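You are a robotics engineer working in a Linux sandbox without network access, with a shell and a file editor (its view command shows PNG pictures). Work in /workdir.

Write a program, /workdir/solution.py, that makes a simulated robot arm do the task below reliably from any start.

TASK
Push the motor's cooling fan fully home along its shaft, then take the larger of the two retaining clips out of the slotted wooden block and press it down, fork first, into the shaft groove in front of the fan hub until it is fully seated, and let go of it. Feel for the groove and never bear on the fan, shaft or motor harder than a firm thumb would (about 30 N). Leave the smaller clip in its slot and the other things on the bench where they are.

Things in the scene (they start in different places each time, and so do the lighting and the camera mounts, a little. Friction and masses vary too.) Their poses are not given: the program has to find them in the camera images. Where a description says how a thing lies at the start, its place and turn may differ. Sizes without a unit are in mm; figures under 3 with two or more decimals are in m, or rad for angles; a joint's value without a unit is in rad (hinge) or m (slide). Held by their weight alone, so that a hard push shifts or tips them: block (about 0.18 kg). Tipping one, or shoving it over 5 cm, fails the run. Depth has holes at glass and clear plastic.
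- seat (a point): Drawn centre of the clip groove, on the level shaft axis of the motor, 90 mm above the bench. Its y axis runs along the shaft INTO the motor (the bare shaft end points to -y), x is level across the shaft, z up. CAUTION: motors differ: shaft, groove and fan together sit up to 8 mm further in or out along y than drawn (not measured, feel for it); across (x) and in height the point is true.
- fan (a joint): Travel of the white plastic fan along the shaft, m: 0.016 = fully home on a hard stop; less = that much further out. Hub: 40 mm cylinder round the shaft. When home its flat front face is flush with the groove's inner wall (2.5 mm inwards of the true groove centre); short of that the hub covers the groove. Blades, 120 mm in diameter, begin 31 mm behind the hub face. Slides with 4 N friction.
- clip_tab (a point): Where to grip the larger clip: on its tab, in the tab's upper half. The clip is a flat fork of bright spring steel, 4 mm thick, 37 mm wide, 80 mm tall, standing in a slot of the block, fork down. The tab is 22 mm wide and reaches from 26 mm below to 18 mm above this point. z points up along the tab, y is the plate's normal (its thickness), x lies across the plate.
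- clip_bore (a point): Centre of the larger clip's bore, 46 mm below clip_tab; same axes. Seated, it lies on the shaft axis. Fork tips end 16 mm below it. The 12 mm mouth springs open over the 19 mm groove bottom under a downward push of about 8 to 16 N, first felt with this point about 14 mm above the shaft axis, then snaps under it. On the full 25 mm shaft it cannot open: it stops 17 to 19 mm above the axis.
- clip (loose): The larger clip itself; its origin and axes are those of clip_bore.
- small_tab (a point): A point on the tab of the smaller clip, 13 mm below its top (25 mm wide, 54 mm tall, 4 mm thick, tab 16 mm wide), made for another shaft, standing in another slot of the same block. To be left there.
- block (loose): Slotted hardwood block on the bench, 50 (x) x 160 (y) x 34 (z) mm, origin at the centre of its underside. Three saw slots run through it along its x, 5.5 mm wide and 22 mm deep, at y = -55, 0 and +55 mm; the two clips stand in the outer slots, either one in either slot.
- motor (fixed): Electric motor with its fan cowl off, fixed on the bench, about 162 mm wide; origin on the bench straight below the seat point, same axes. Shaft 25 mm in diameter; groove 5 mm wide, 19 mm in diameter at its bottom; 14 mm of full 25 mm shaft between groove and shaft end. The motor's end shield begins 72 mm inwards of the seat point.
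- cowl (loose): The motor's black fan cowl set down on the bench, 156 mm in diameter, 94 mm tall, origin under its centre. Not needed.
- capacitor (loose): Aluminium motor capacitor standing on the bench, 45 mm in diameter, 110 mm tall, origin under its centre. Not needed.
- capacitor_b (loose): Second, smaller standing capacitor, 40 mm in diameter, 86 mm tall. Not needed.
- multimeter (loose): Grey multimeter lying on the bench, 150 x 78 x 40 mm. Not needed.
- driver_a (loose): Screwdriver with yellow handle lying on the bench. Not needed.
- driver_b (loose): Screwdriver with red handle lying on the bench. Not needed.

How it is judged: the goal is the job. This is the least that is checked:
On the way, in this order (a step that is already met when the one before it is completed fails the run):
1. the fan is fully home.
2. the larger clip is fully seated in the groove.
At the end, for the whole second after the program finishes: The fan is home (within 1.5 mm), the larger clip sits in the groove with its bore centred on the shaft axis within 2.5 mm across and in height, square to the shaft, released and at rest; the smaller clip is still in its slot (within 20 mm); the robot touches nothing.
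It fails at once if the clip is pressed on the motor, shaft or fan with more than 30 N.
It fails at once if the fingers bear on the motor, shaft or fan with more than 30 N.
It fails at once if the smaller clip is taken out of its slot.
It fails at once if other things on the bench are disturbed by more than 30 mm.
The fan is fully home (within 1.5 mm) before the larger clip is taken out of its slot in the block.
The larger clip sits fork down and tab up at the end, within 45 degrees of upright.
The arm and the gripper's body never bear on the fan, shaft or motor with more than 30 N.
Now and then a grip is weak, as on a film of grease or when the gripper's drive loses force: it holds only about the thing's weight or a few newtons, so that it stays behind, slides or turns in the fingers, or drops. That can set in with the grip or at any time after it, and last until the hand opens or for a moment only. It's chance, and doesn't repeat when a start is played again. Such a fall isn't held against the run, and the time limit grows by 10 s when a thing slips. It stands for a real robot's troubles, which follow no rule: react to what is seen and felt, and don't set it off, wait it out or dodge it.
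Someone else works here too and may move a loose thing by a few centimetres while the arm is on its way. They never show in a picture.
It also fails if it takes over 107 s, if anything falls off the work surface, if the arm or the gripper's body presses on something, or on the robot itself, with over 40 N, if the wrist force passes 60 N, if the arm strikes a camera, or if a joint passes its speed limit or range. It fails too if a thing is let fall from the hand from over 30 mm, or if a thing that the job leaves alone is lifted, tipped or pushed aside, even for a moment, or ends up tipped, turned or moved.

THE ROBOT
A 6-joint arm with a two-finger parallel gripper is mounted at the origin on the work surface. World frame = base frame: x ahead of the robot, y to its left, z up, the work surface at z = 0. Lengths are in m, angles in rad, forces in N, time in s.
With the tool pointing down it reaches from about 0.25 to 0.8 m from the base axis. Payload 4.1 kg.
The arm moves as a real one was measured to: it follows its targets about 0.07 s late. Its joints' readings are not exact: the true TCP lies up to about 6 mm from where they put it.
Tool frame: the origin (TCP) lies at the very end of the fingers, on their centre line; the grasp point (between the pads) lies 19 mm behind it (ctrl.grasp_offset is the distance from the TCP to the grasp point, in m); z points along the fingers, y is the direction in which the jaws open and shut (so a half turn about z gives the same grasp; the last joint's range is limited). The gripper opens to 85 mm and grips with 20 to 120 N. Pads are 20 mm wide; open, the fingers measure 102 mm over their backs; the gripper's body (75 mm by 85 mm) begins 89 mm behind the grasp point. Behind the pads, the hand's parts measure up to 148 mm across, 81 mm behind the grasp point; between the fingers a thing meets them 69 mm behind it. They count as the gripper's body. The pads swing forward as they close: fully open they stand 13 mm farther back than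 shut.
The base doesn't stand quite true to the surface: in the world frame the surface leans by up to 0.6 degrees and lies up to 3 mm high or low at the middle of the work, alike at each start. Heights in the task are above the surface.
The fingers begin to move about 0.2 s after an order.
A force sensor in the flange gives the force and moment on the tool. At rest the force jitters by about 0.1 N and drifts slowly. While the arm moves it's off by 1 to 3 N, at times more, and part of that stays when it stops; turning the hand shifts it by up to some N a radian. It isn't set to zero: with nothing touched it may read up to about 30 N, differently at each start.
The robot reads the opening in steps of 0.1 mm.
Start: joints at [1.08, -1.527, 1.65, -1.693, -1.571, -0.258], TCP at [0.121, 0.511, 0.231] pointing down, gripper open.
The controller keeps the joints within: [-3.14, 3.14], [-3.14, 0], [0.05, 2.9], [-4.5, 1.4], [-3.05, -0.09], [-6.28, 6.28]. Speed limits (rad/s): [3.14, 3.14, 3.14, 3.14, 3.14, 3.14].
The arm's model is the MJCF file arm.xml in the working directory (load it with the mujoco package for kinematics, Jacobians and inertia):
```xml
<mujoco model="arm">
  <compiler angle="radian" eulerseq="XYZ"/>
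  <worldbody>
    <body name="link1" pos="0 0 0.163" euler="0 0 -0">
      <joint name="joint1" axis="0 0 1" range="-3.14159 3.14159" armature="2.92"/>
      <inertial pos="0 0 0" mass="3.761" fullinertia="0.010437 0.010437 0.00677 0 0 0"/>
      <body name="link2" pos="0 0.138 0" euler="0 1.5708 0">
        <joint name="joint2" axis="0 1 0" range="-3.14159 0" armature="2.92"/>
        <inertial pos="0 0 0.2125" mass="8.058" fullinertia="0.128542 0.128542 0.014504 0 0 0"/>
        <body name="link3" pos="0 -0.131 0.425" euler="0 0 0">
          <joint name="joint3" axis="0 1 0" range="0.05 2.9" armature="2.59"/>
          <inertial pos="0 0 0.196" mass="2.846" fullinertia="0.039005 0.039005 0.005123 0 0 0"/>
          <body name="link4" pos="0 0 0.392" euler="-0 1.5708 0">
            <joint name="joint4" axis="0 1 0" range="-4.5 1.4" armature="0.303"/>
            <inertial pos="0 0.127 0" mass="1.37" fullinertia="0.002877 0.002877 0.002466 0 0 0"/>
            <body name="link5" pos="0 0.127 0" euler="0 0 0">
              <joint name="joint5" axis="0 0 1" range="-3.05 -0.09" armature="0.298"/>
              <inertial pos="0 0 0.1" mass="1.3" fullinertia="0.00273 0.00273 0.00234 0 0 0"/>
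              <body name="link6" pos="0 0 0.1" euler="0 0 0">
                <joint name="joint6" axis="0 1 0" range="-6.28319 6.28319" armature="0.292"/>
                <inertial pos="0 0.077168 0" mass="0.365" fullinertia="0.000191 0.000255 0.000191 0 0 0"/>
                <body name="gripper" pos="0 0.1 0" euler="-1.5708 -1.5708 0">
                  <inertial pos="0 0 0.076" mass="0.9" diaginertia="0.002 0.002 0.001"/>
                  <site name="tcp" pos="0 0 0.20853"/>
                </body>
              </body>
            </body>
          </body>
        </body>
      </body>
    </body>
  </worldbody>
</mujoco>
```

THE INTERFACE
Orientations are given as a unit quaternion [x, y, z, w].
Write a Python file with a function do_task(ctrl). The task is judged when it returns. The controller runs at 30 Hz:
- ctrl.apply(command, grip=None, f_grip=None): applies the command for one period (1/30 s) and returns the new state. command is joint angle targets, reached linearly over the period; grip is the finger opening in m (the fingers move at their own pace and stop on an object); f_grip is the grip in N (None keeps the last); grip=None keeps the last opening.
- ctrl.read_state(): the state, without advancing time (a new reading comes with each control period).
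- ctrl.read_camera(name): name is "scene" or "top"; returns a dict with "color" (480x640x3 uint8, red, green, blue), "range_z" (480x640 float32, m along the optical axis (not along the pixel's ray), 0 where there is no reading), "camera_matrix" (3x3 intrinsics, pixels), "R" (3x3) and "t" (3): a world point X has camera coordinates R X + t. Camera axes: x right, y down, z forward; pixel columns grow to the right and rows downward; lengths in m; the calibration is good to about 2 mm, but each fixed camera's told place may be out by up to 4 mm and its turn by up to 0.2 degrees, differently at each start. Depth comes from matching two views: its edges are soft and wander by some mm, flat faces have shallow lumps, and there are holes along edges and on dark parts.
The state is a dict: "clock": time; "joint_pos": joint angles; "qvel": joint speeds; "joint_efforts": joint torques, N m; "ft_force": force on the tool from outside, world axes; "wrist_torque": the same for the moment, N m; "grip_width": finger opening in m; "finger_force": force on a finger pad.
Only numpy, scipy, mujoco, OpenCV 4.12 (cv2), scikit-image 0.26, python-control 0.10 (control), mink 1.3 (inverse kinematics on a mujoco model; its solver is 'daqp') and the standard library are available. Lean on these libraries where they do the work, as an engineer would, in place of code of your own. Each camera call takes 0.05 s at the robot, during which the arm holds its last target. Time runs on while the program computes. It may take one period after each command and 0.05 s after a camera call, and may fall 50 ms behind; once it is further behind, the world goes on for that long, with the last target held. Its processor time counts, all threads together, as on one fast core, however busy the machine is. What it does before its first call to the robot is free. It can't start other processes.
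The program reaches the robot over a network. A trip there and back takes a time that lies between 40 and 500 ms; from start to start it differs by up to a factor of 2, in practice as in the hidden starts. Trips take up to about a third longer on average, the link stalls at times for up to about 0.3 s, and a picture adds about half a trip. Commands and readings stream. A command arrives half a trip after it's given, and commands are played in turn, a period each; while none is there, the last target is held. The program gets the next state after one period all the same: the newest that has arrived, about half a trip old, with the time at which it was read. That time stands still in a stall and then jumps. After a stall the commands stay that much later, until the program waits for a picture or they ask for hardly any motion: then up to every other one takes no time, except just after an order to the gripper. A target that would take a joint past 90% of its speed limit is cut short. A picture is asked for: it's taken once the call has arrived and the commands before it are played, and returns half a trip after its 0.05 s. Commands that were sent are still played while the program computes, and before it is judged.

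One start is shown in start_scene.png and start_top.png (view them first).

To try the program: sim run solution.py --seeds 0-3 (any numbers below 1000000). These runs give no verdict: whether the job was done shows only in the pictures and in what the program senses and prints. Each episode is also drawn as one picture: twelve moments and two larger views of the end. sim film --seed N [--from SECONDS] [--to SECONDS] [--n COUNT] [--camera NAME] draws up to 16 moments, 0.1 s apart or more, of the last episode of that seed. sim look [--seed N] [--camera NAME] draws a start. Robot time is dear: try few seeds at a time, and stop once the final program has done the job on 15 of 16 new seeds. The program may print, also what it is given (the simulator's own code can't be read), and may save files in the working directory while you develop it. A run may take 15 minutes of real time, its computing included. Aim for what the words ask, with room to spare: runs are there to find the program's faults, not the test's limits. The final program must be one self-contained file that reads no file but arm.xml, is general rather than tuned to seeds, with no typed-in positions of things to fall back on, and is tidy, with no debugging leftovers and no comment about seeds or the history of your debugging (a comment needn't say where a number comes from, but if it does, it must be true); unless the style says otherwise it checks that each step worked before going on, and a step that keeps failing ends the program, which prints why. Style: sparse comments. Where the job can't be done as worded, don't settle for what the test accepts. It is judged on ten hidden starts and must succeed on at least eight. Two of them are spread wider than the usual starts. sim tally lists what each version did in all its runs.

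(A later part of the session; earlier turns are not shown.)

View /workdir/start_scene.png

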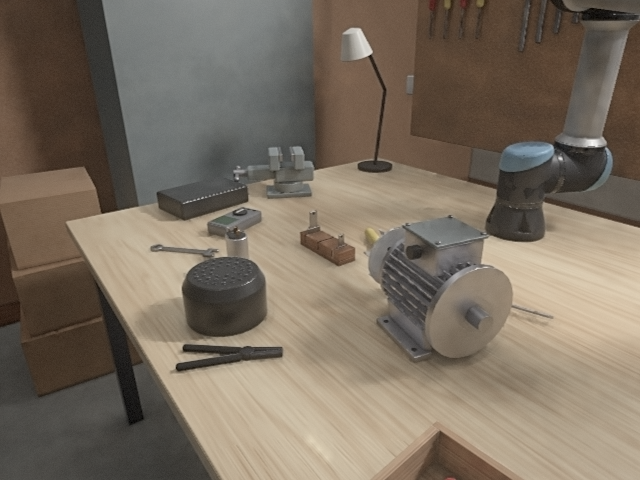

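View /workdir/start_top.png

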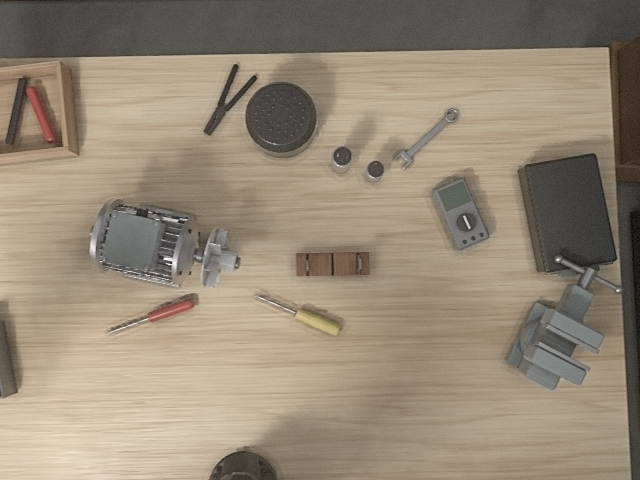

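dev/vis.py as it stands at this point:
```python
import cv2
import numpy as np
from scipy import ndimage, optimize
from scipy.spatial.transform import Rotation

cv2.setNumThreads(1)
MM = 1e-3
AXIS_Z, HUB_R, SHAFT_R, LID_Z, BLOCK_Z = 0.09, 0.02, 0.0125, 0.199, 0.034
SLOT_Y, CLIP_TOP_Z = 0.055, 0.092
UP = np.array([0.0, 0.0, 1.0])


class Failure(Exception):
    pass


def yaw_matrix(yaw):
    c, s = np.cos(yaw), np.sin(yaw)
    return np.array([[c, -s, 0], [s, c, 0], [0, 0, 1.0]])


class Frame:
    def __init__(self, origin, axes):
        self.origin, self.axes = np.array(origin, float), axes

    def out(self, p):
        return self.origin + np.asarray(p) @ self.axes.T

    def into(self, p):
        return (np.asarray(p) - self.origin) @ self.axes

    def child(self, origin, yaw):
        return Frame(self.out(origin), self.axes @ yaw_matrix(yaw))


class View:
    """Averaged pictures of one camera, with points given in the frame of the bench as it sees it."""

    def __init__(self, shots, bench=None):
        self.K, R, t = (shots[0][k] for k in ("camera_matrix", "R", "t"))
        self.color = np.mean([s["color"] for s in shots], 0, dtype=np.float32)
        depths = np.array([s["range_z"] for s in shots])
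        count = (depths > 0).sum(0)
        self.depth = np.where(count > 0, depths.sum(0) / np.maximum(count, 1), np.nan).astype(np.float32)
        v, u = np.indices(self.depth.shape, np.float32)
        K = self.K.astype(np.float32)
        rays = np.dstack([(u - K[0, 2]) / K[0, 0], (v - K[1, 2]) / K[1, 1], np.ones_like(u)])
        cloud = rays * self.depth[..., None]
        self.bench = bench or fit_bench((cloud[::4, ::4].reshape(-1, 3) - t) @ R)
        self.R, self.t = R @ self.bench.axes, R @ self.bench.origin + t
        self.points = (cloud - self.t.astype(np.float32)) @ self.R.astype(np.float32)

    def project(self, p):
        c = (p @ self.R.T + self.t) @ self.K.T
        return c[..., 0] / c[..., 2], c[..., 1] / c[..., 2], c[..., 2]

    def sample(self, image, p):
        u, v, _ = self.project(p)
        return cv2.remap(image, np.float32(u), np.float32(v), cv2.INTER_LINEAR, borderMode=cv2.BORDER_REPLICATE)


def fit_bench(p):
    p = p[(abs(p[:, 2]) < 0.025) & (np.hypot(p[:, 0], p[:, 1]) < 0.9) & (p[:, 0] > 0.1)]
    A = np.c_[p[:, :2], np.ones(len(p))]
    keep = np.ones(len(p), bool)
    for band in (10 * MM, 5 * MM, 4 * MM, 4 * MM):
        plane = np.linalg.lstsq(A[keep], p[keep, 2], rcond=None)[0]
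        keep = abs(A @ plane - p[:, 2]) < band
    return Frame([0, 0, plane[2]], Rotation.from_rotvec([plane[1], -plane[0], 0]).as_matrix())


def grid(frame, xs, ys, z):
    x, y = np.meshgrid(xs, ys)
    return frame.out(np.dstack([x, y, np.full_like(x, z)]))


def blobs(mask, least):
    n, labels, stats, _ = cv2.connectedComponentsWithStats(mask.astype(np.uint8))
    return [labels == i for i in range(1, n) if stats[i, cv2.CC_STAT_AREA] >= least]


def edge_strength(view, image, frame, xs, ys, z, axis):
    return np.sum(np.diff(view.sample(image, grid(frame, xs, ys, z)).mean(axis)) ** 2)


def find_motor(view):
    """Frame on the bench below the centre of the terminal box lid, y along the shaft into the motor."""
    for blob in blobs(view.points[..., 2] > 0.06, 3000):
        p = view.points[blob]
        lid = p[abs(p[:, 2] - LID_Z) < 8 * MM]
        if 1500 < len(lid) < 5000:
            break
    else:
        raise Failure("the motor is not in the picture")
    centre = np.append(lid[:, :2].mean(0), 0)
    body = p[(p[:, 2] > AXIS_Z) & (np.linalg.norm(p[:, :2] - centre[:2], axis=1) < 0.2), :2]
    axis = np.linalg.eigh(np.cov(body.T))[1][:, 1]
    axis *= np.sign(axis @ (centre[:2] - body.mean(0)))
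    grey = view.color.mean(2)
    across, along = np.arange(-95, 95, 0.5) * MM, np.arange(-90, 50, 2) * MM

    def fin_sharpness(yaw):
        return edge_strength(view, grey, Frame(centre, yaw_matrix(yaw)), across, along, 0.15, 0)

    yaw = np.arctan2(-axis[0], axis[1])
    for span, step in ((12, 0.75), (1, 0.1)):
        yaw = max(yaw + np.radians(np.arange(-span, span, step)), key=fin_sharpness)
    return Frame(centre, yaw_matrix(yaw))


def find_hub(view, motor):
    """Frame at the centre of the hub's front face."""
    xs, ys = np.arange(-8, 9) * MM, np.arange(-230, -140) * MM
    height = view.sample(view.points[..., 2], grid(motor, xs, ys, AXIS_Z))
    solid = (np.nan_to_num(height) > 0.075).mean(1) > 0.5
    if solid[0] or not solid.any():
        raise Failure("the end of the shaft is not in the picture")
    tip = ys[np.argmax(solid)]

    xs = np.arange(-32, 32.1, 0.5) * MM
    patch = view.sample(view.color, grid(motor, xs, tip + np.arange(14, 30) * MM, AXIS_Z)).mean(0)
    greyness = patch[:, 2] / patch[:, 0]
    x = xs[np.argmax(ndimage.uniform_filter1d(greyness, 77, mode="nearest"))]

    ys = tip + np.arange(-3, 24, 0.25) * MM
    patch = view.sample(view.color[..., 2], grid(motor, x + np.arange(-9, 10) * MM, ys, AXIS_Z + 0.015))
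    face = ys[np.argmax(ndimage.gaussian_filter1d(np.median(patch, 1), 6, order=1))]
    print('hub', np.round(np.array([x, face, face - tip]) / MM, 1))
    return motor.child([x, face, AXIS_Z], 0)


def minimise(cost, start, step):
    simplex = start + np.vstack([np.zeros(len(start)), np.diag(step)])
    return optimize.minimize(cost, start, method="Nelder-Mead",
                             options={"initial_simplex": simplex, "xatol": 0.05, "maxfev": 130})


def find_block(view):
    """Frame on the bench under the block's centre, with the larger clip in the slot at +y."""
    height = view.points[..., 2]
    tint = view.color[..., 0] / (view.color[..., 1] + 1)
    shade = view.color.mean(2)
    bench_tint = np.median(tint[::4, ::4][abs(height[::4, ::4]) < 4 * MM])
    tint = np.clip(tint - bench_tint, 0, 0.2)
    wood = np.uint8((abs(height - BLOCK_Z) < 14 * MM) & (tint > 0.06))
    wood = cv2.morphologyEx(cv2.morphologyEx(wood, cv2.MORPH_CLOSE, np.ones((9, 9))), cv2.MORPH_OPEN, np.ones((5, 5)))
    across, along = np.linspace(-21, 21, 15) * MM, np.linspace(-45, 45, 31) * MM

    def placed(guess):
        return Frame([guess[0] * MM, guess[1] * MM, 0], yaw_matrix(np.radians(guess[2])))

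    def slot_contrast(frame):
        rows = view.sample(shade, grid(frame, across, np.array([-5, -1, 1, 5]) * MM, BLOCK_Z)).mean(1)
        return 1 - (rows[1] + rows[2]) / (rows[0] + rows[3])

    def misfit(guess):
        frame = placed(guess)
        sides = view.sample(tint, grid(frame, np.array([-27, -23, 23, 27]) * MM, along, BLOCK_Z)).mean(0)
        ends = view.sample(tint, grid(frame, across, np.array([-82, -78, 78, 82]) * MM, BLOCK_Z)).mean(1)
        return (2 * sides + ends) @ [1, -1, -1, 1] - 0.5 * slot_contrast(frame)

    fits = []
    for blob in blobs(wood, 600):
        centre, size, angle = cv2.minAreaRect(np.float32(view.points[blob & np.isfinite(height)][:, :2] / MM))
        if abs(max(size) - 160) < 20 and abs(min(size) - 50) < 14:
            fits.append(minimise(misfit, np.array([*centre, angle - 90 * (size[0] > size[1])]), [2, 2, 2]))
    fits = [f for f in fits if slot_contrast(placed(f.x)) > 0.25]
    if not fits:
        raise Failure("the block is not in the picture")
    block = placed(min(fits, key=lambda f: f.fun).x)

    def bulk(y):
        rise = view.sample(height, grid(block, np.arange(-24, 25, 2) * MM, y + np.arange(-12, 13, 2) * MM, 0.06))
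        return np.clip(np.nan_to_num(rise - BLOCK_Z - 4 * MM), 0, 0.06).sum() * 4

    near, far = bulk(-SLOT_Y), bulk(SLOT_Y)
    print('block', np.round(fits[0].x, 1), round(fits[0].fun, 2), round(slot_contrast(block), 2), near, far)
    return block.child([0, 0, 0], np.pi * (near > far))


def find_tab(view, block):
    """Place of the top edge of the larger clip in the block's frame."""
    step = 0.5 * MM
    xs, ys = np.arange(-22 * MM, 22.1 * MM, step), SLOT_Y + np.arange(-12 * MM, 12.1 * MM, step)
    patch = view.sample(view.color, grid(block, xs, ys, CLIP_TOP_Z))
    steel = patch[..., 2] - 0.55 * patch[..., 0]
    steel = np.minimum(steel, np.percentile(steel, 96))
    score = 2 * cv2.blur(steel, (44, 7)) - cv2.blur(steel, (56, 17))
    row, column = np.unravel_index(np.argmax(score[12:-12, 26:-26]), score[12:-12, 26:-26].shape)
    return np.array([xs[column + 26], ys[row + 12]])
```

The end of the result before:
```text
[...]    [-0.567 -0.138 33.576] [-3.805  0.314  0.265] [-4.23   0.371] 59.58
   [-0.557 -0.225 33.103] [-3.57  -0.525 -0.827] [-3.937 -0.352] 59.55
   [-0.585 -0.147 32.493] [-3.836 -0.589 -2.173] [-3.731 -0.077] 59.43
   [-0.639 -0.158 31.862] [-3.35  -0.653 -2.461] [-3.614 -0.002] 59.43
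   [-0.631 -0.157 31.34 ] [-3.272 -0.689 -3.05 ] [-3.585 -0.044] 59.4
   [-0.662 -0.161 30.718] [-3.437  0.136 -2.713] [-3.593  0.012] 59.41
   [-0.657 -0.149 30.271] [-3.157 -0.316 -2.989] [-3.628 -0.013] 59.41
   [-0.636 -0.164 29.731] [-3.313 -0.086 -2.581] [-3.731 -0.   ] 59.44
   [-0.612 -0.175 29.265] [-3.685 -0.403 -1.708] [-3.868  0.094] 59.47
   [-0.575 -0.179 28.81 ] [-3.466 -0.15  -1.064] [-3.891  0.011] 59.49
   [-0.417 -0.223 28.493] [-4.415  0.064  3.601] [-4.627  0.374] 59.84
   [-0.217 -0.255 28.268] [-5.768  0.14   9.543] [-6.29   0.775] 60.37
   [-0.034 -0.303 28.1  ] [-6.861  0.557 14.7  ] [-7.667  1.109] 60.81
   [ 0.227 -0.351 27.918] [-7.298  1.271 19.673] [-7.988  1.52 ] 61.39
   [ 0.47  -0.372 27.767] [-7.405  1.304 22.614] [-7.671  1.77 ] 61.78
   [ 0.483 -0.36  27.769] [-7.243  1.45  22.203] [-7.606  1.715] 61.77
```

```bash
cd /workdir; cat > solution.py <<'E'
"""Push the motor's fan home, then seat the larger retaining clip in the shaft groove."""
import cv2
import mink
import mujoco
import numpy as np
from scipy import ndimage, optimize
from scipy.spatial.transform import Rotation

cv2.setNumThreads(1)

MM, DT = 1e-3, 1 / 30
X, Y, Z = np.eye(3)

AXIS_Z, LID_Z = 90 * MM, 199 * MM
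HUB_R, SHAFT_R, SHAFT_STUB = 20 * MM, 12.5 * MM, 19 * MM
BLOCK_Z, SLOT_Y = 34 * MM, 55 * MM
BORE_IN_SLOT_Z, CLIP_TOP_Z, CLIP_HALF = 28 * MM, 92 * MM, 2 * MM

PAD_HALF = 10 * MM
MOMENT_ARM = 0.3085  # from the point the wrist moment is taken about to the TCP
JOINT_STIFFNESS = np.array([6300, 6300, 6300, 1250, 1250, 1250.0])  # N m/rad
GRIP_FORCE = 80
HANG = 31 * MM  # of the clip's bore below the fingertips
TRAVEL_Z = 0.215


class Failure(Exception):
    pass


class ClipLost(Exception):
    pass


def turn_z(yaw):
    c, s = np.cos(yaw), np.sin(yaw)
    return np.array([[c, -s, 0], [s, c, 0], [0, 0, 1.0]])


class Frame:
    def __init__(self, origin, axes):
        self.origin, self.axes = np.array(origin, float), axes

    def out(self, p):
        return self.origin + np.asarray(p) @ self.axes.T

    def into(self, p):
        return (np.asarray(p) - self.origin) @ self.axes

    def child(self, origin, yaw=0.0):
        return Frame(self.out(origin), self.axes @ turn_z(yaw))

    def grid(self, xs, ys, z):
        x, y = np.meshgrid(xs, ys)
        return self.out(np.dstack([x, y, np.full_like(x, z)]))


# Seeing

def fit_bench(p):
    p = p[(abs(p[:, 2]) < 0.025) & (np.hypot(p[:, 0], p[:, 1]) < 0.9) & (p[:, 0] > 0.1)]
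    A = np.c_[p[:, :2], np.ones(len(p))]
    keep = np.ones(len(p), bool)
    for band in (10 * MM, 5 * MM, 4 * MM, 4 * MM):
        plane = np.linalg.lstsq(A[keep], p[keep, 2], rcond=None)[0]
        keep = abs(A @ plane - p[:, 2]) < band
    return Frame([0, 0, plane[2]], Rotation.from_rotvec([plane[1], -plane[0], 0]).as_matrix())


class View:
    """The mean of some pictures from one camera, with places given in the frame of the bench."""

    def __init__(self, shots, bench=None):
        self.K, R, t = (shots[0][key] for key in ("camera_matrix", "R", "t"))
        self.color = np.mean([s["color"] for s in shots], 0, dtype=np.float32)
        depths = np.array([s["range_z"] for s in shots])
        count = (depths > 0).sum(0, dtype=np.float32)
        self.depth = depths.sum(0) / np.where(count > 0, count, np.float32("nan"))
        v, u = np.indices(self.depth.shape, np.float32)
        K = np.float32(self.K)
        cloud = np.dstack([(u - K[0, 2]) / K[0, 0], (v - K[1, 2]) / K[1, 1], np.ones_like(u)]) * self.depth[..., None]
        self.bench = bench or fit_bench((cloud[::4, ::4].reshape(-1, 3) - t) @ R)
        self.R, self.t = R @ self.bench.axes, R @ self.bench.origin + t
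        self.eye = -self.t @ self.R
        self.points = (cloud - np.float32(self.t)) @ np.float32(self.R)
        self.height = self.points[..., 2]
        self.shade = self.color @ np.full(3, 1 / 3, np.float32)
        redness = self.color[..., 0] / (self.color[..., 1] + 1)
        self.tint = redness - np.median(redness[::4, ::4][abs(self.height[::4, ::4]) < 6 * MM])

    def project(self, p):
        c = (p @ self.R.T + self.t) @ self.K.T
        return np.float32(c[..., :2] / c[..., 2:])

    def sample(self, image, p):
        return cv2.remap(image, self.project(p), None, cv2.INTER_LINEAR, borderMode=cv2.BORDER_REPLICATE)


def blobs(mask, least):
    count, labels, stats, _ = cv2.connectedComponentsWithStats(np.uint8(mask))
    return [labels == i for i in range(1, count) if stats[i, cv2.CC_STAT_AREA] >= least]


def placed(guess):
    return Frame([guess[0] * MM, guess[1] * MM, 0], turn_z(np.radians(guess[2])))


def refine(misfit, guess):
    """Minimise misfit(frame) over x, y (mm) and turn (degrees) on the bench."""
    simplex = np.array(guess) + np.vstack([np.zeros(3), 2 * np.eye(3)])
    fit = optimize.minimize(lambda g: misfit(placed(g)), guess, method="Nelder-Mead",
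                            options={"initial_simplex": simplex, "xatol": 0.05, "maxfev": 130})
    return fit.fun, placed(fit.x)


def find_motor(view):
    """Frame under the middle of the terminal box's lid, y along the shaft into the motor."""
    for blob in blobs(view.height > 0.06, 3000):
        p = view.points[blob]
        lid = p[abs(p[:, 2] - LID_Z) < 8 * MM]
        if 1500 < len(lid) < 5000:
            break
    else:
        raise Failure("the motor is not in the picture")
    centre = np.append(np.median(lid[:, :2], 0), 0)
    body = p[(p[:, 2] > AXIS_Z) & (np.linalg.norm(p[:, :2] - centre[:2], axis=1) < 0.2), :2]
    axis = np.linalg.eigh(np.cov(body.T))[1][:, 1]
    axis *= np.sign(axis @ (centre[:2] - body.mean(0)))
    across, along = np.arange(-95, 95, 0.5) * MM, np.arange(-90, 50, 2) * MM

    def fin_sharpness(yaw):
        profile = view.sample(view.shade, Frame(centre, turn_z(yaw)).grid(across, along, 0.15)).mean(0)
        return np.sum(np.diff(profile) ** 2)

    yaw = np.arctan2(-axis[0], axis[1])
    for span, step in ((15, 0.75), (1, 0.1)):
        yaw = max(yaw + np.radians(np.arange(-span, span, step)), key=fin_sharpness)
    return Frame(centre, turn_z(yaw))


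def find_hub(view):
    """Frame at the centre of the hub's front face, with the motor's axes."""
    motor = find_motor(view)
    ys = np.arange(-160, -230, -1) * MM
    height = view.sample(view.height, motor.grid(np.arange(-8, 9) * MM, ys, AXIS_Z))
    beyond = (height < 0.075).mean(1) > 0.5
    if beyond[0] or not beyond.any():
        raise Failure("the end of the shaft is not in the picture")
    tip = ys[np.argmax(beyond)]

    xs = np.arange(-32, 32.1, 0.5) * MM
    strip = view.sample(view.color, motor.grid(xs, tip + np.arange(16, 32) * MM, AXIS_Z)).mean(0)
    x = xs[np.argmax(ndimage.uniform_filter1d(strip[:, 2] / strip[:, 0], 77, mode="nearest"))]

    # The face is where the dark shaft meets the white hub.
    ys = tip + np.arange(-1, 26, 0.25) * MM
    strip = view.sample(view.color[..., 2], motor.grid(x + np.arange(-9, 10) * MM, ys, AXIS_Z + 15 * MM))
    face = ys[np.argmax(ndimage.gaussian_filter1d(np.median(strip, 1), 6, order=1))]
    return motor.child([x, face, AXIS_Z])


def find_block(view):
    """Frame under the middle of the block, y along it."""
    tint = np.clip(view.tint, 0, 0.2)
    wood = np.uint8((abs(view.height - BLOCK_Z) < 14 * MM) & (tint > 0.06))
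    wood = cv2.morphologyEx(cv2.morphologyEx(wood, cv2.MORPH_CLOSE, np.ones((9, 9))), cv2.MORPH_OPEN, np.ones((5, 5)))
    across, along = np.linspace(-21, 21, 15) * MM, np.linspace(-45, 45, 31) * MM

    def slot_contrast(frame):
        rows = view.sample(view.shade, frame.grid(across, np.array([-5, -1, 1, 5]) * MM, BLOCK_Z)).mean(1)
        return 1 - (rows[1] + rows[2]) / (rows[0] + rows[3])

    def misfit(frame):
        sides = view.sample(tint, frame.grid(np.array([-27, -23, 23, 27]) * MM, along, BLOCK_Z)).mean(0)
        ends = view.sample(tint, frame.grid(across, np.array([-82, -78, 78, 82]) * MM, BLOCK_Z)).mean(1)
        return (2 * sides + ends) @ [1, -1, -1, 1] - 0.5 * slot_contrast(frame)

    fits = []
    for blob in blobs(wood, 600):
        centre, size, angle = cv2.minAreaRect(view.points[blob & np.isfinite(view.height)][:, :2] / np.float32(MM))
        if abs(max(size) - 160) < 20 and abs(min(size) - 50) < 14:
            fits.append(refine(misfit, [*centre, angle - 90 * (size[0] > size[1])]))
    fits = [fit for fit in fits if slot_contrast(fit[1]) > 0.25]
    return min(fits, key=lambda fit: fit[0])[1] if fits else None


def bulk_in_slot(view, block):
    """Volume, in cm^3, that the depth picture shows standing over the slot at +y."""
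    rise = view.sample(view.height, block.grid(np.arange(-24, 25, 2) * MM, SLOT_Y + np.arange(-12, 13, 2) * MM, 0.06))
    top = np.nanmedian(view.sample(view.height, block.grid(np.arange(-16, 17, 4) * MM, np.arange(15, 36, 4) * MM, BLOCK_Z)))
    return 4 * np.clip(np.nan_to_num(rise - top - 4 * MM, nan=20 * MM), 0, 0.06).sum()


def find_tab(view, block):
    """Place, in the block's frame, of the bright top edge of the clip in the slot at +y."""
    xs, ys = np.arange(-22, 22.1, 0.5) * MM, SLOT_Y + np.arange(-12, 12.1, 0.5) * MM
    patch = view.sample(view.color, block.grid(xs, ys, CLIP_TOP_Z))
    steel = patch[..., 2] - 0.55 * patch[..., 0]
    steel = np.minimum(steel, np.percentile(steel, 96))
    score = (2 * cv2.blur(steel, (45, 7)) - cv2.blur(steel, (57, 17)))[12:-12, 20:-20]
    row, column = np.unravel_index(np.argmax(score), score.shape)
    return xs[column + 20], ys[row + 12]


def block_change(before, now, block):
    """Area that has turned to or from the block's colour, as a share of the block's area in the picture."""
    def outline(margin):
        corners = np.vstack([block.grid(np.array([-1, 1]) * (0.025 + margin), np.array([-1, 1]) * (0.08 + margin), z)
                             for z in (0.0, BLOCK_Z)])
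        hull = cv2.convexHull(np.int32(before.project(corners).reshape(-1, 2)))
        return cv2.fillConvexPoly(np.zeros(before.depth.shape, np.uint8), hull, 1) > 0

    covered = ~(np.maximum(before.height, now.height) < BLOCK_Z + 15 * MM)
    clear = outline(0.04) & (cv2.dilate(np.uint8(covered), np.ones((3, 3))) == 0)
    old, new = (cv2.blur(view.tint, (3, 3)) for view in (before, now))
    changed = clear & (np.maximum(old, new) > 0.13) & (np.minimum(old, new) < 0.05)
    return changed.sum() / max((clear & outline(0) & (old > 0.13)).sum(), 150)


# Moving and feeling

class Arm:
    def __init__(self, ctrl):
        self.model = mujoco.MjModel.from_xml_path("arm.xml")
        self.goal, self.actual = mink.Configuration(self.model), mink.Configuration(self.model)
        self.task = mink.FrameTask("tcp", "site", position_cost=1.0, orientation_cost=1.0)
        self.ctrl = ctrl
        self.take(ctrl.read_state())
        self.goal.update(self.state["joint_pos"])
        self.pos, self.rot = self.at, self.actual.data.site_xmat[0].reshape(3, 3).copy()
        self.zero = self.wrench
        self.carrying = False

    def take(self, state):
        self.state = state
        self.actual.update(state["joint_pos"])
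        self.at = self.actual.data.site_xpos[0].copy()
        self.wrench = np.r_[state["ft_force"], state["wrist_torque"]]

    def solve(self, config, pos, rot, rounds):
        self.task.set_target(mink.SE3.from_rotation_and_translation(mink.SO3.from_matrix(rot), pos))
        for _ in range(rounds):
            step = mink.solve_ik(config, [self.task], 1.0, "daqp", damping=1e-8)
            config.integrate_inplace(step / max(1, abs(step).max() / 0.4), 1.0)

    def step(self, pos=None, rot=None, grip=None):
        self.pos = self.pos if pos is None else pos
        self.rot = self.rot if rot is None else rot
        self.solve(self.goal, self.pos, self.rot, 2)
        self.take(self.ctrl.apply(self.goal.q, grip=grip, f_grip=None if grip is None else GRIP_FORCE))
        if self.carrying and not self.has_clip():
            self.carrying = False
            raise ClipLost

    def has_clip(self):
        return 0.5 * MM < self.state["grip_width"] < 8 * MM

    def facing(self, frame, yaw=0.0):
        """Hand pointing down with its jaws along the frame's y turned by yaw, the nearer way round."""
        ways = [frame.axes @ turn_z(yaw + flip) @ np.diag([-1.0, 1, -1]) for flip in (0, np.pi)]
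        return max(ways, key=lambda rot: np.trace(rot @ self.rot.T))

    def move(self, pos, rot=None, speed=0.35, accel=1.5):
        start, first = self.pos, self.rot
        rot = first if rot is None else rot
        end = mink.Configuration(self.model, self.goal.q)
        self.solve(end, pos, rot, 10)
        length = np.linalg.norm(pos - start)
        turn = Rotation.from_matrix(rot @ first.T).as_rotvec()
        duration = max(length / speed, np.sqrt(5.8 * length / accel), abs(end.q - self.goal.q).max() / 1.1, 0.15)
        for u in np.linspace(0, 1, int(duration / DT) + 2)[1:]:
            s = u ** 3 * (10 - 15 * u + 6 * u * u)
            self.step(start + s * (pos - start), Rotation.from_rotvec(s * turn).as_matrix() @ first)

    def wait_for(self, done, limit):
        for _ in range(round(limit / DT)):
            if done():
                return True
            self.step()
        return False

    def settle(self):
        self.wait_for(lambda: np.linalg.norm(self.at - self.pos) < 0.25 * MM, 1.5)

    def tare(self):
        self.settle()
        readings = []
        for _ in range(7):
            self.step()
            readings.append(self.wrench)
        self.zero = np.mean(readings[2:], 0)

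    def open(self, width):
        self.carrying = False
        self.step(grip=width)
        if not self.wait_for(lambda: abs(self.state["grip_width"] - width) < 1.5 * MM, 2.5):
            raise Failure("the fingers do not reach their opening")

    def pinch(self):
        self.step(grip=0.0)
        self.wait_for(lambda: self.state["finger_force"] > 20 or self.state["grip_width"] < 0.5 * MM, 1.5)
        self.wait_for(lambda: False, 0.15)
        self.carrying = self.has_clip()
        return self.carrying

    def force(self):
        """Force on the hand. Across the fingers it is taken from the moment, which is far quieter."""
        load, along = self.wrench - self.zero, self.rot[:, 2]
        return (load[:3] @ along) * along + np.cross(load[3:], along) / MOMENT_ARM

    def stiffness(self, direction):
        jacobian = np.zeros((3, 6))
        mujoco.mj_jacSite(self.model, self.goal.data, jacobian, None, 0)
        return direction @ np.linalg.solve(jacobian / JOINT_STIFFNESS @ jacobian.T, direction)

    def advance(self, direction, lead, speed):
        """A step that keeps the command within lead of the last reading, so that lag cannot build up force."""
        return direction * np.clip(0.5 * (lead - (self.pos - self.at) @ direction), 0, speed * DT)

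    def feel(self, direction, distance, touch, cap=22.0):
        """Creep until the force against the motion passes touch. Gives the place of contact, or None."""
        lead, end = cap / self.stiffness(direction), self.pos + distance * direction
        for _ in range(round(20 / DT)):
            if -self.force() @ direction > touch:
                return self.at
            if (end - self.at) @ direction < 0.2 * MM:
                return None
            step = min(self.advance(direction, lead, 0.008) @ direction, (end + touch / cap * lead * direction - self.pos) @ direction)
            self.step(self.pos + step * direction)
        raise Failure("the arm does not follow its commands")


# The job

class Job:
    def __init__(self, ctrl):
        self.ctrl, self.arm = ctrl, Arm(ctrl)
        self.benches = {}
        self.first = self.look("top", 2)
        self.bench = self.first.bench
        self.error = np.zeros(3)  # place by the arm's joints less place by the camera
        self.hub = self.reach(find_hub(self.first))
        self.block = find_block(self.first)
        if self.block is None:
            raise Failure("the block is not in the picture")
        self.hang = HANG

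    def say(self, text):
        print(f"{self.arm.state['clock']:5.1f} s  {text}")

    def look(self, camera, count=1):
        view = View([self.ctrl.read_camera(camera) for _ in range(count)], self.benches.get(camera))
        self.benches[camera] = view.bench
        return view

    def reach(self, frame):
        """A frame seen on the bench, as the arm has to be sent to it."""
        return Frame(self.bench.out(frame.origin) + self.error, self.bench.axes @ frame.axes)

    def correct(self, shift):
        self.error = self.error + self.hub.axes @ shift
        self.hub = self.hub.child(shift)

    def go(self, x, y, z, **pace):
        self.arm.move(self.hub.out([x, y, z]), **pace)

    def touch(self, axis, distance, force, **limits):
        contact = self.arm.feel(self.hub.axes @ axis, distance, force, **limits)
        return None if contact is None else self.hub.into(contact)

    def rise(self):
        self.arm.move(np.append(self.arm.pos[:2], max(self.arm.pos[2], TRAVEL_Z)))

    def feel_hub(self):
        """Touch the hub's side and top to take out the errors of camera and arm."""
        arm, opening, y = self.arm, 68 * MM, 6 * MM
        arm.step(grip=opening)
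        self.go(0, y, 0.17, rot=arm.facing(self.hub, np.pi / 2))
        self.go(0, y, -11 * MM, speed=0.15)
        arm.tare()
        side = self.touch(X, 30 * MM, 1.0)
        if side is None:
            raise Failure("the side of the hub was not felt")
        self.correct((side[0] - opening / 2 + HUB_R) * X)
        self.go(0, y, -11 * MM)
        self.go(0, y, HUB_R + 11 * MM)
        arm.open(0.0)
        arm.tare()
        top = self.touch(-Z, 23 * MM, 4.0)
        if top is None:
            raise Failure("the top of the hub was not felt")
        self.correct((top[2] - HUB_R) * Z)
        self.go(0, y, HUB_R + 5 * MM)

    def push_fan(self):
        """Push on the hub's face just above the shaft; the hub frame ends on the groove's inner wall."""
        start = -PAD_HALF - 12 * MM
        self.go(0, start, HUB_R + 5 * MM)
        for clearance in (2 * MM, 4 * MM):
            self.go(0, start, SHAFT_R + clearance)
            self.arm.tare()
            face = self.touch(Y, 26 * MM, 1.5)
            stop = None if face is None else self.touch(Y, 20 * MM, 11.0)
            if stop is not None and stop[1] - face[1] > 1.5 * MM:
                break
            self.go(0, start, SHAFT_R + clearance)
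        else:
            raise Failure("the fan did not slide up to a hard stop")
        self.correct((face[1] + PAD_HALF) * Y)
        self.hub = self.hub.child((stop[1] - face[1] - 0.6 * MM) * Y)
        self.say(f"fan home after {(stop[1] - face[1]) / MM:.1f} mm; camera to arm {np.round(self.error / MM, 1)} mm")
        self.go(0, -PAD_HALF - 4 * MM, SHAFT_R + clearance + 2 * MM)

    def stand_back(self, place):
        """Put the arm on its own side of a place on the bench, out of the top camera's way."""
        eye = self.first.eye
        x = eye[0] + (place[0] - 0.25 - eye[0]) / 1.6
        y = min(place[1], -np.sqrt(max(0.3 ** 2 - x * x, 0))) if x < 0.3 else place[1]
        self.rise()
        self.arm.move(np.array([x, y, TRAVEL_Z]))
        self.arm.settle()

    def take_from_slot(self, top):
        arm, block = self.arm, self.block
        scene = self.look("scene")
        x, y = find_tab(top, block)
        slot = self.reach(block).child([x, SLOT_Y + 0.3 * (y - SLOT_Y), 0])
        arm.step(grip=32 * MM)
        arm.move(slot.out(TRAVEL_Z * Z), arm.facing(slot))
        arm.move(slot.out((CLIP_TOP_Z + 10 * MM) * Z))
        change = [block_change(before, self.look(name), block) for name, before in (("top", top), ("scene", scene))]
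        self.say(f"change {np.round(change, 3)} tab {x / MM:.1f} {y / MM:.1f}")
        if max(change) > 0.06:
            self.say("the block has been moved")
            return False
        arm.move(slot.out((BORE_IN_SLOT_Z + HANG) * Z), speed=0.05)
        arm.settle()
        if not arm.pinch():
            self.say("the fingers closed on nothing")
            return False
        self.hang = HANG
        arm.move(arm.pos + slot.axes @ Z * 30 * MM, speed=0.03)
        return True

    def fetch_clip(self):
        self.stand_back(self.block.origin)
        top = self.look("top", 2)
        block = find_block(top)
        if block is None:
            self.say("the block was not seen")
            return False
        ends = [block, block.child([0, 0, 0], np.pi)]
        self.say(f"bulk {[round(float(bulk_in_slot(top, end)), 1) for end in ends]} block moved {np.round((block.origin - self.block.origin) / MM, 1)}")
        self.block = max(ends, key=lambda end: bulk_in_slot(top, end))
        return self.take_from_slot(top)

    def find_groove(self):
        """Slide the fork in over the shaft until it meets the hub's face, which lines it up with the groove."""
        arm = self.arm
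        z, y = 28 * MM + self.hang, -SHAFT_STUB - CLIP_HALF - 4 * MM
        self.go(0, y, TRAVEL_Z - AXIS_Z, rot=arm.facing(self.hub), accel=0.8)
        self.go(0, y, z, accel=0.5)
        for _ in range(10):
            arm.tare()
            y = self.hub.into(arm.pos)[1]
            contact = self.touch(Y, -5 * MM - y, 0.8)
            if contact is None:
                contact = self.touch(Y, 5.5 * MM, 0.5, cap=10)
            if contact is None:
                self.say("the fork passed over the hub")
                self.go(0, -6 * MM, z)
                self.touch(-Z, 4 * MM, 4.0)
                z = self.hub.into(arm.at)[2]
            elif contact[1] < -CLIP_HALF - 2.5 * MM:
                self.say(f"the clip met something {-contact[1] / MM:.1f} mm short of the hub")
                self.go(0, contact[1] - 1.5 * MM, z)
                z += 5 * MM
                self.go(0, contact[1] - 1.5 * MM, z)
            else:
                self.say(f"face at {contact / MM}")
                self.hang = z - 28 * MM
                self.go(0, contact[1] - 0.4 * MM, z)
                return
        raise Failure("the hub's face was not felt with the clip")

    def press(self):
        """Press down, giving way sideways. Tells whether the fork snapped and whether it met a stop."""
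        arm, axes = self.arm, self.hub.axes
        down = -axes @ Z
        lead = 26 / arm.stiffness(down)
        arm.tare()
        peak, snapped, push = 0.0, False, 0.0
        for _ in range(round(25 / DT)):
            force, z = arm.force() @ axes, self.hub.into(arm.at)[2]
            push += 0.5 * (force[2] - push)
            peak = max(peak, push)
            snapped |= peak > 6 and push < 1.5
            if force[2] > 18.5:
                self.say(f"stop at {self.hub.into(arm.at) / MM} snapped {snapped} {force}")
                return snapped, True
            if z < HUB_R + 3 * MM or (peak < 6 and z - self.hang < 6 * MM):
                return snapped, False
            give = np.clip(force * [0.25, 0.08, 0], -1.5, 1.5) * MM * DT
            ease = np.clip(1.3 - abs(force[0]) / 4, 0.15, 1)
            arm.step(arm.pos + axes @ give + arm.advance(down, lead, 0.004 * ease))
        return snapped, False

    def seat_clip(self):
        arm, snapped = self.arm, False
        self.rise()
        self.find_groove()
        for _ in range(4):
            just_snapped, stopped = self.press()
            snapped |= just_snapped
            if stopped and snapped:
                return
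            if stopped:
                self.say("the clip is blocked short of the groove")
                self.rise()
                self.find_groove()
                continue
            self.say("the clip slides in the fingers: gripping again")
            arm.move(arm.at)
            arm.open(10 * MM)
            x, y, _ = self.hub.into(arm.pos)
            self.go(x, y, 13 * MM + HANG)
            self.hang = HANG
            if not arm.pinch():
                raise ClipLost
        raise Failure("the clip does not snap into the groove")

    def let_go(self):
        arm = self.arm
        arm.move(arm.at + self.hub.axes @ Z * 0.3 * MM)
        arm.settle()
        arm.open(16 * MM)
        arm.move(arm.pos + self.hub.axes @ Z * 0.045, speed=0.06)
        self.rise()
        arm.settle()

    def run(self):
        self.feel_hub()
        self.push_fan()
        for _ in range(5):
            try:
                if self.fetch_clip():
                    self.seat_clip()
                    break
            except ClipLost:
                self.say("the clip has slipped out of the fingers")
        else:
            raise Failure("the clip could not be brought to the shaft")
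        self.let_go()
        self.say("the clip is seated and let go")


def do_task(ctrl):
    try:
        Job(ctrl).run()
    except Failure as why:
        print("stopped:", why)
E
cat > dev/tail.py <<'E'

import pickle, os, traceback
_do = do_task
class Spy:
    def __init__(s,c): s.c=c; s.log=[]; s.pics=[]; s.grasp_offset=c.grasp_offset; s.job=None
    def read_state(s): return s.c.read_state()
    def read_camera(s,n):
        p=s.c.read_camera(n); s.pics.append((n,s.c.read_state()['clock'],p)); return p
    def apply(s,q,grip=None,f_grip=None):
        t=s.c.apply(q,grip=grip,f_grip=f_grip); a=JOB[0].arm
        s.log.append(('',np.r_[t['clock'],a.pos,a.at,t['ft_force'],t['wrist_torque'],t['grip_width'],t['finger_force']])); return t
JOB=[]
_init=Job.__init__
def init(self,c): JOB[:]=[self]; _init(self,c)
Job.__init__=init
def do_task(ctrl):
    s=Spy(ctrl)
    try: _do(s)
    except Exception: traceback.print_exc(file=__import__('sys').stdout)
    finally:
        j=JOB[0]
        name='/workdir/data/r_%d_%d.pkl'%(round(j.first.eye[0]*1e4),round(-j.first.eye[1]*1e4))
        print(name)
        pickle.dump((s.log,j.hub.origin,j.hub.axes,s.pics),open(name,'wb'))
E
cat > run.sh <<'E'
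cat solution.py $2 dev/tail.py > dev/t.py; sim run dev/t.py --seeds $1
E
mv run.sh dev/; sh dev/run.sh 0-3
```

```text
seed 0: ran (53.67 s, 0.11 s of it while the program computed)
  peaks (forces smoothed over 0.04 s; joint_speed as a share of its limit): {'wrist_N': 18.77, 'joint_speed': 0.64}
  printed:
     18.6 s  fan home after 10.0 mm; camera to arm [-3.6  0.4  4.7] mm
     21.0 s  bulk [0.2, 8.2] block moved [-0.1  0.1  0. ]
     24.1 s  change [0. 0.] tab -1.5 58.5
     37.5 s  face at [-1.90198146e-02 -1.77396407e+00  5.89567988e+01]
     49.4 s  stop at [-0.37769608 -2.07349111 30.38405242] snapped True [-4.78082246 -0.70356125 18.58514606]
     52.1 s  the clip is seated and let go
    /workdir/data/r_4423_1740.pkl
seed 1: ran (64.73 s, 0.1 s of it while the program computed)
  peaks (forces smoothed over 0.04 s; joint_speed as a share of its limit): {'wrist_N': 19.61, 'joint_speed': 0.57}
  printed:
     23.0 s  fan home after 13.5 mm; camera to arm [ 4.2 -3.2  5.1] mm
     25.9 s  bulk [5.3, 1.2] block moved [0.  0.1 0. ]
     29.5 s  change [0. 0.] tab -0.5 58.5
     44.2 s  face at [-2.34578823e-02 -1.69083290e+00  5.89515728e+01]
     60.0 s  stop at [-4.58877611 -2.22075307 29.78891488] snapped True [-5.39632809  1.5233145  18.62964474]
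     63.0 s  the clip is seated and let go
    /workdir/data/r_4230_1629.pkl
seed 2: ran (60.85 s, 0.1 s of it while the program computed)
  peaks (forces smoothed over 0.04 s; joint_speed as a share of its limit): {'wrist_N': 18.05, 'joint_speed': 0.64}
  printed:
     22.3 s  fan home after 11.3 mm; camera to arm [-1.6  2.1 -0.9] mm
     24.7 s  bulk [1.1, 10.8] block moved [ 0.  -0.1  0. ]
     27.8 s  change [0. 0.] tab 3.5 57.5
     40.5 s  face at [-1.71891253e-02 -1.73878497e+00  5.89711535e+01]
     56.7 s  stop at [-3.33944853 -2.18904288 30.09752963] snapped True [-4.74295921  1.16121973 18.81082983]
     59.3 s  the clip is seated and let go
    /workdir/data/r_4381_1490.pkl
seed 3: stopped at 127.01 s: out of time (127.01 s, 0.1 s of it while the program computed)
  peaks (forces smoothed over 0.04 s; joint_speed as a share of its limit): {'wrist_N': 18.91, 'joint_speed': 0.64}
  printed:
     19.2 s  fan home after 11.4 mm; camera to arm [-0.6  5.1  5.9] mm
     21.7 s  bulk [0.5, 6.3] block moved [-0.1 -0.1  0. ]
     25.4 s  change [0. 0.] tab 6.0 58.0
     30.0 s  the clip has slipped out of the fingers
     31.5 s  bulk [1.1, 3.7] block moved [0.  0.1 0. ]
     34.5 s  change [0. 0.] tab 10.5 52.0
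     46.8 s  face at [-2.17320993e-02 -1.82825793e+00  5.89258090e+01]
     53.4 s  the clip slides in the fingers: gripping again
     55.2 s  the clip has slipped out of the fingers
     57.4 s  bulk [1.1, 1.9] block moved [0.2 0.8 0. ]
     60.3 s  change [0. 0.] tab -4.5 57.0
     63.5 s  the fingers closed on nothing
     65.7 s  bulk [1.8, 0.3] block moved [0.1 0.1 0. ]
     68.7 s  change [0. 0.] tab -4.5 56.0
     77.9 s  the clip met something 17.7 mm short of the hub
     82.6 s  face at [-4.77956568e-03 -8.68269855e-01  6.39761278e+01]
     87.7 s  stop at [ 1.53105708 -1.33039445 55.27670309] snapped False [ 1.25850134  0.14858163 18.84957123]
     87.7 s  the clip is blocked short of the groove
     95.1 s  face at [-3.79773144e-03 -8.68213682e-01  6.39888239e+01]
    103.8 s  stop at [ 2.44080227 -1.28779814 55.03684172] snapped False [ 0.85914019  0.07867953 18.6278534 ]
    103.8 s  the clip is blocked short of the groove
    111.0 s  face at [-1.38745925e-03 -8.07229132e-01  6.39977688e+01]
    116.8 s  stop at [-0.56154837 -1.2928308  51.27835566] snapped False [-2.61951037e+00  1.65313761e-02  1.87050462e+01]
    116.8 s  the clip is blocked short of the groove
    124.1 s  face at [-1.13320040e-02 -7.86525497e-01  6.39791069e+01]
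    /workdir/data/r_4501_1672.pkl
seed 0 drawn, picture: /workdir/pics/film_19_0.png
seed 1 drawn, picture: /workdir/pics/film_19_1.png
seed 2 drawn, picture: /workdir/pics/film_19_2.png
seed 3 drawn, picture: /workdir/pics/film_19_3.png
4 run
```

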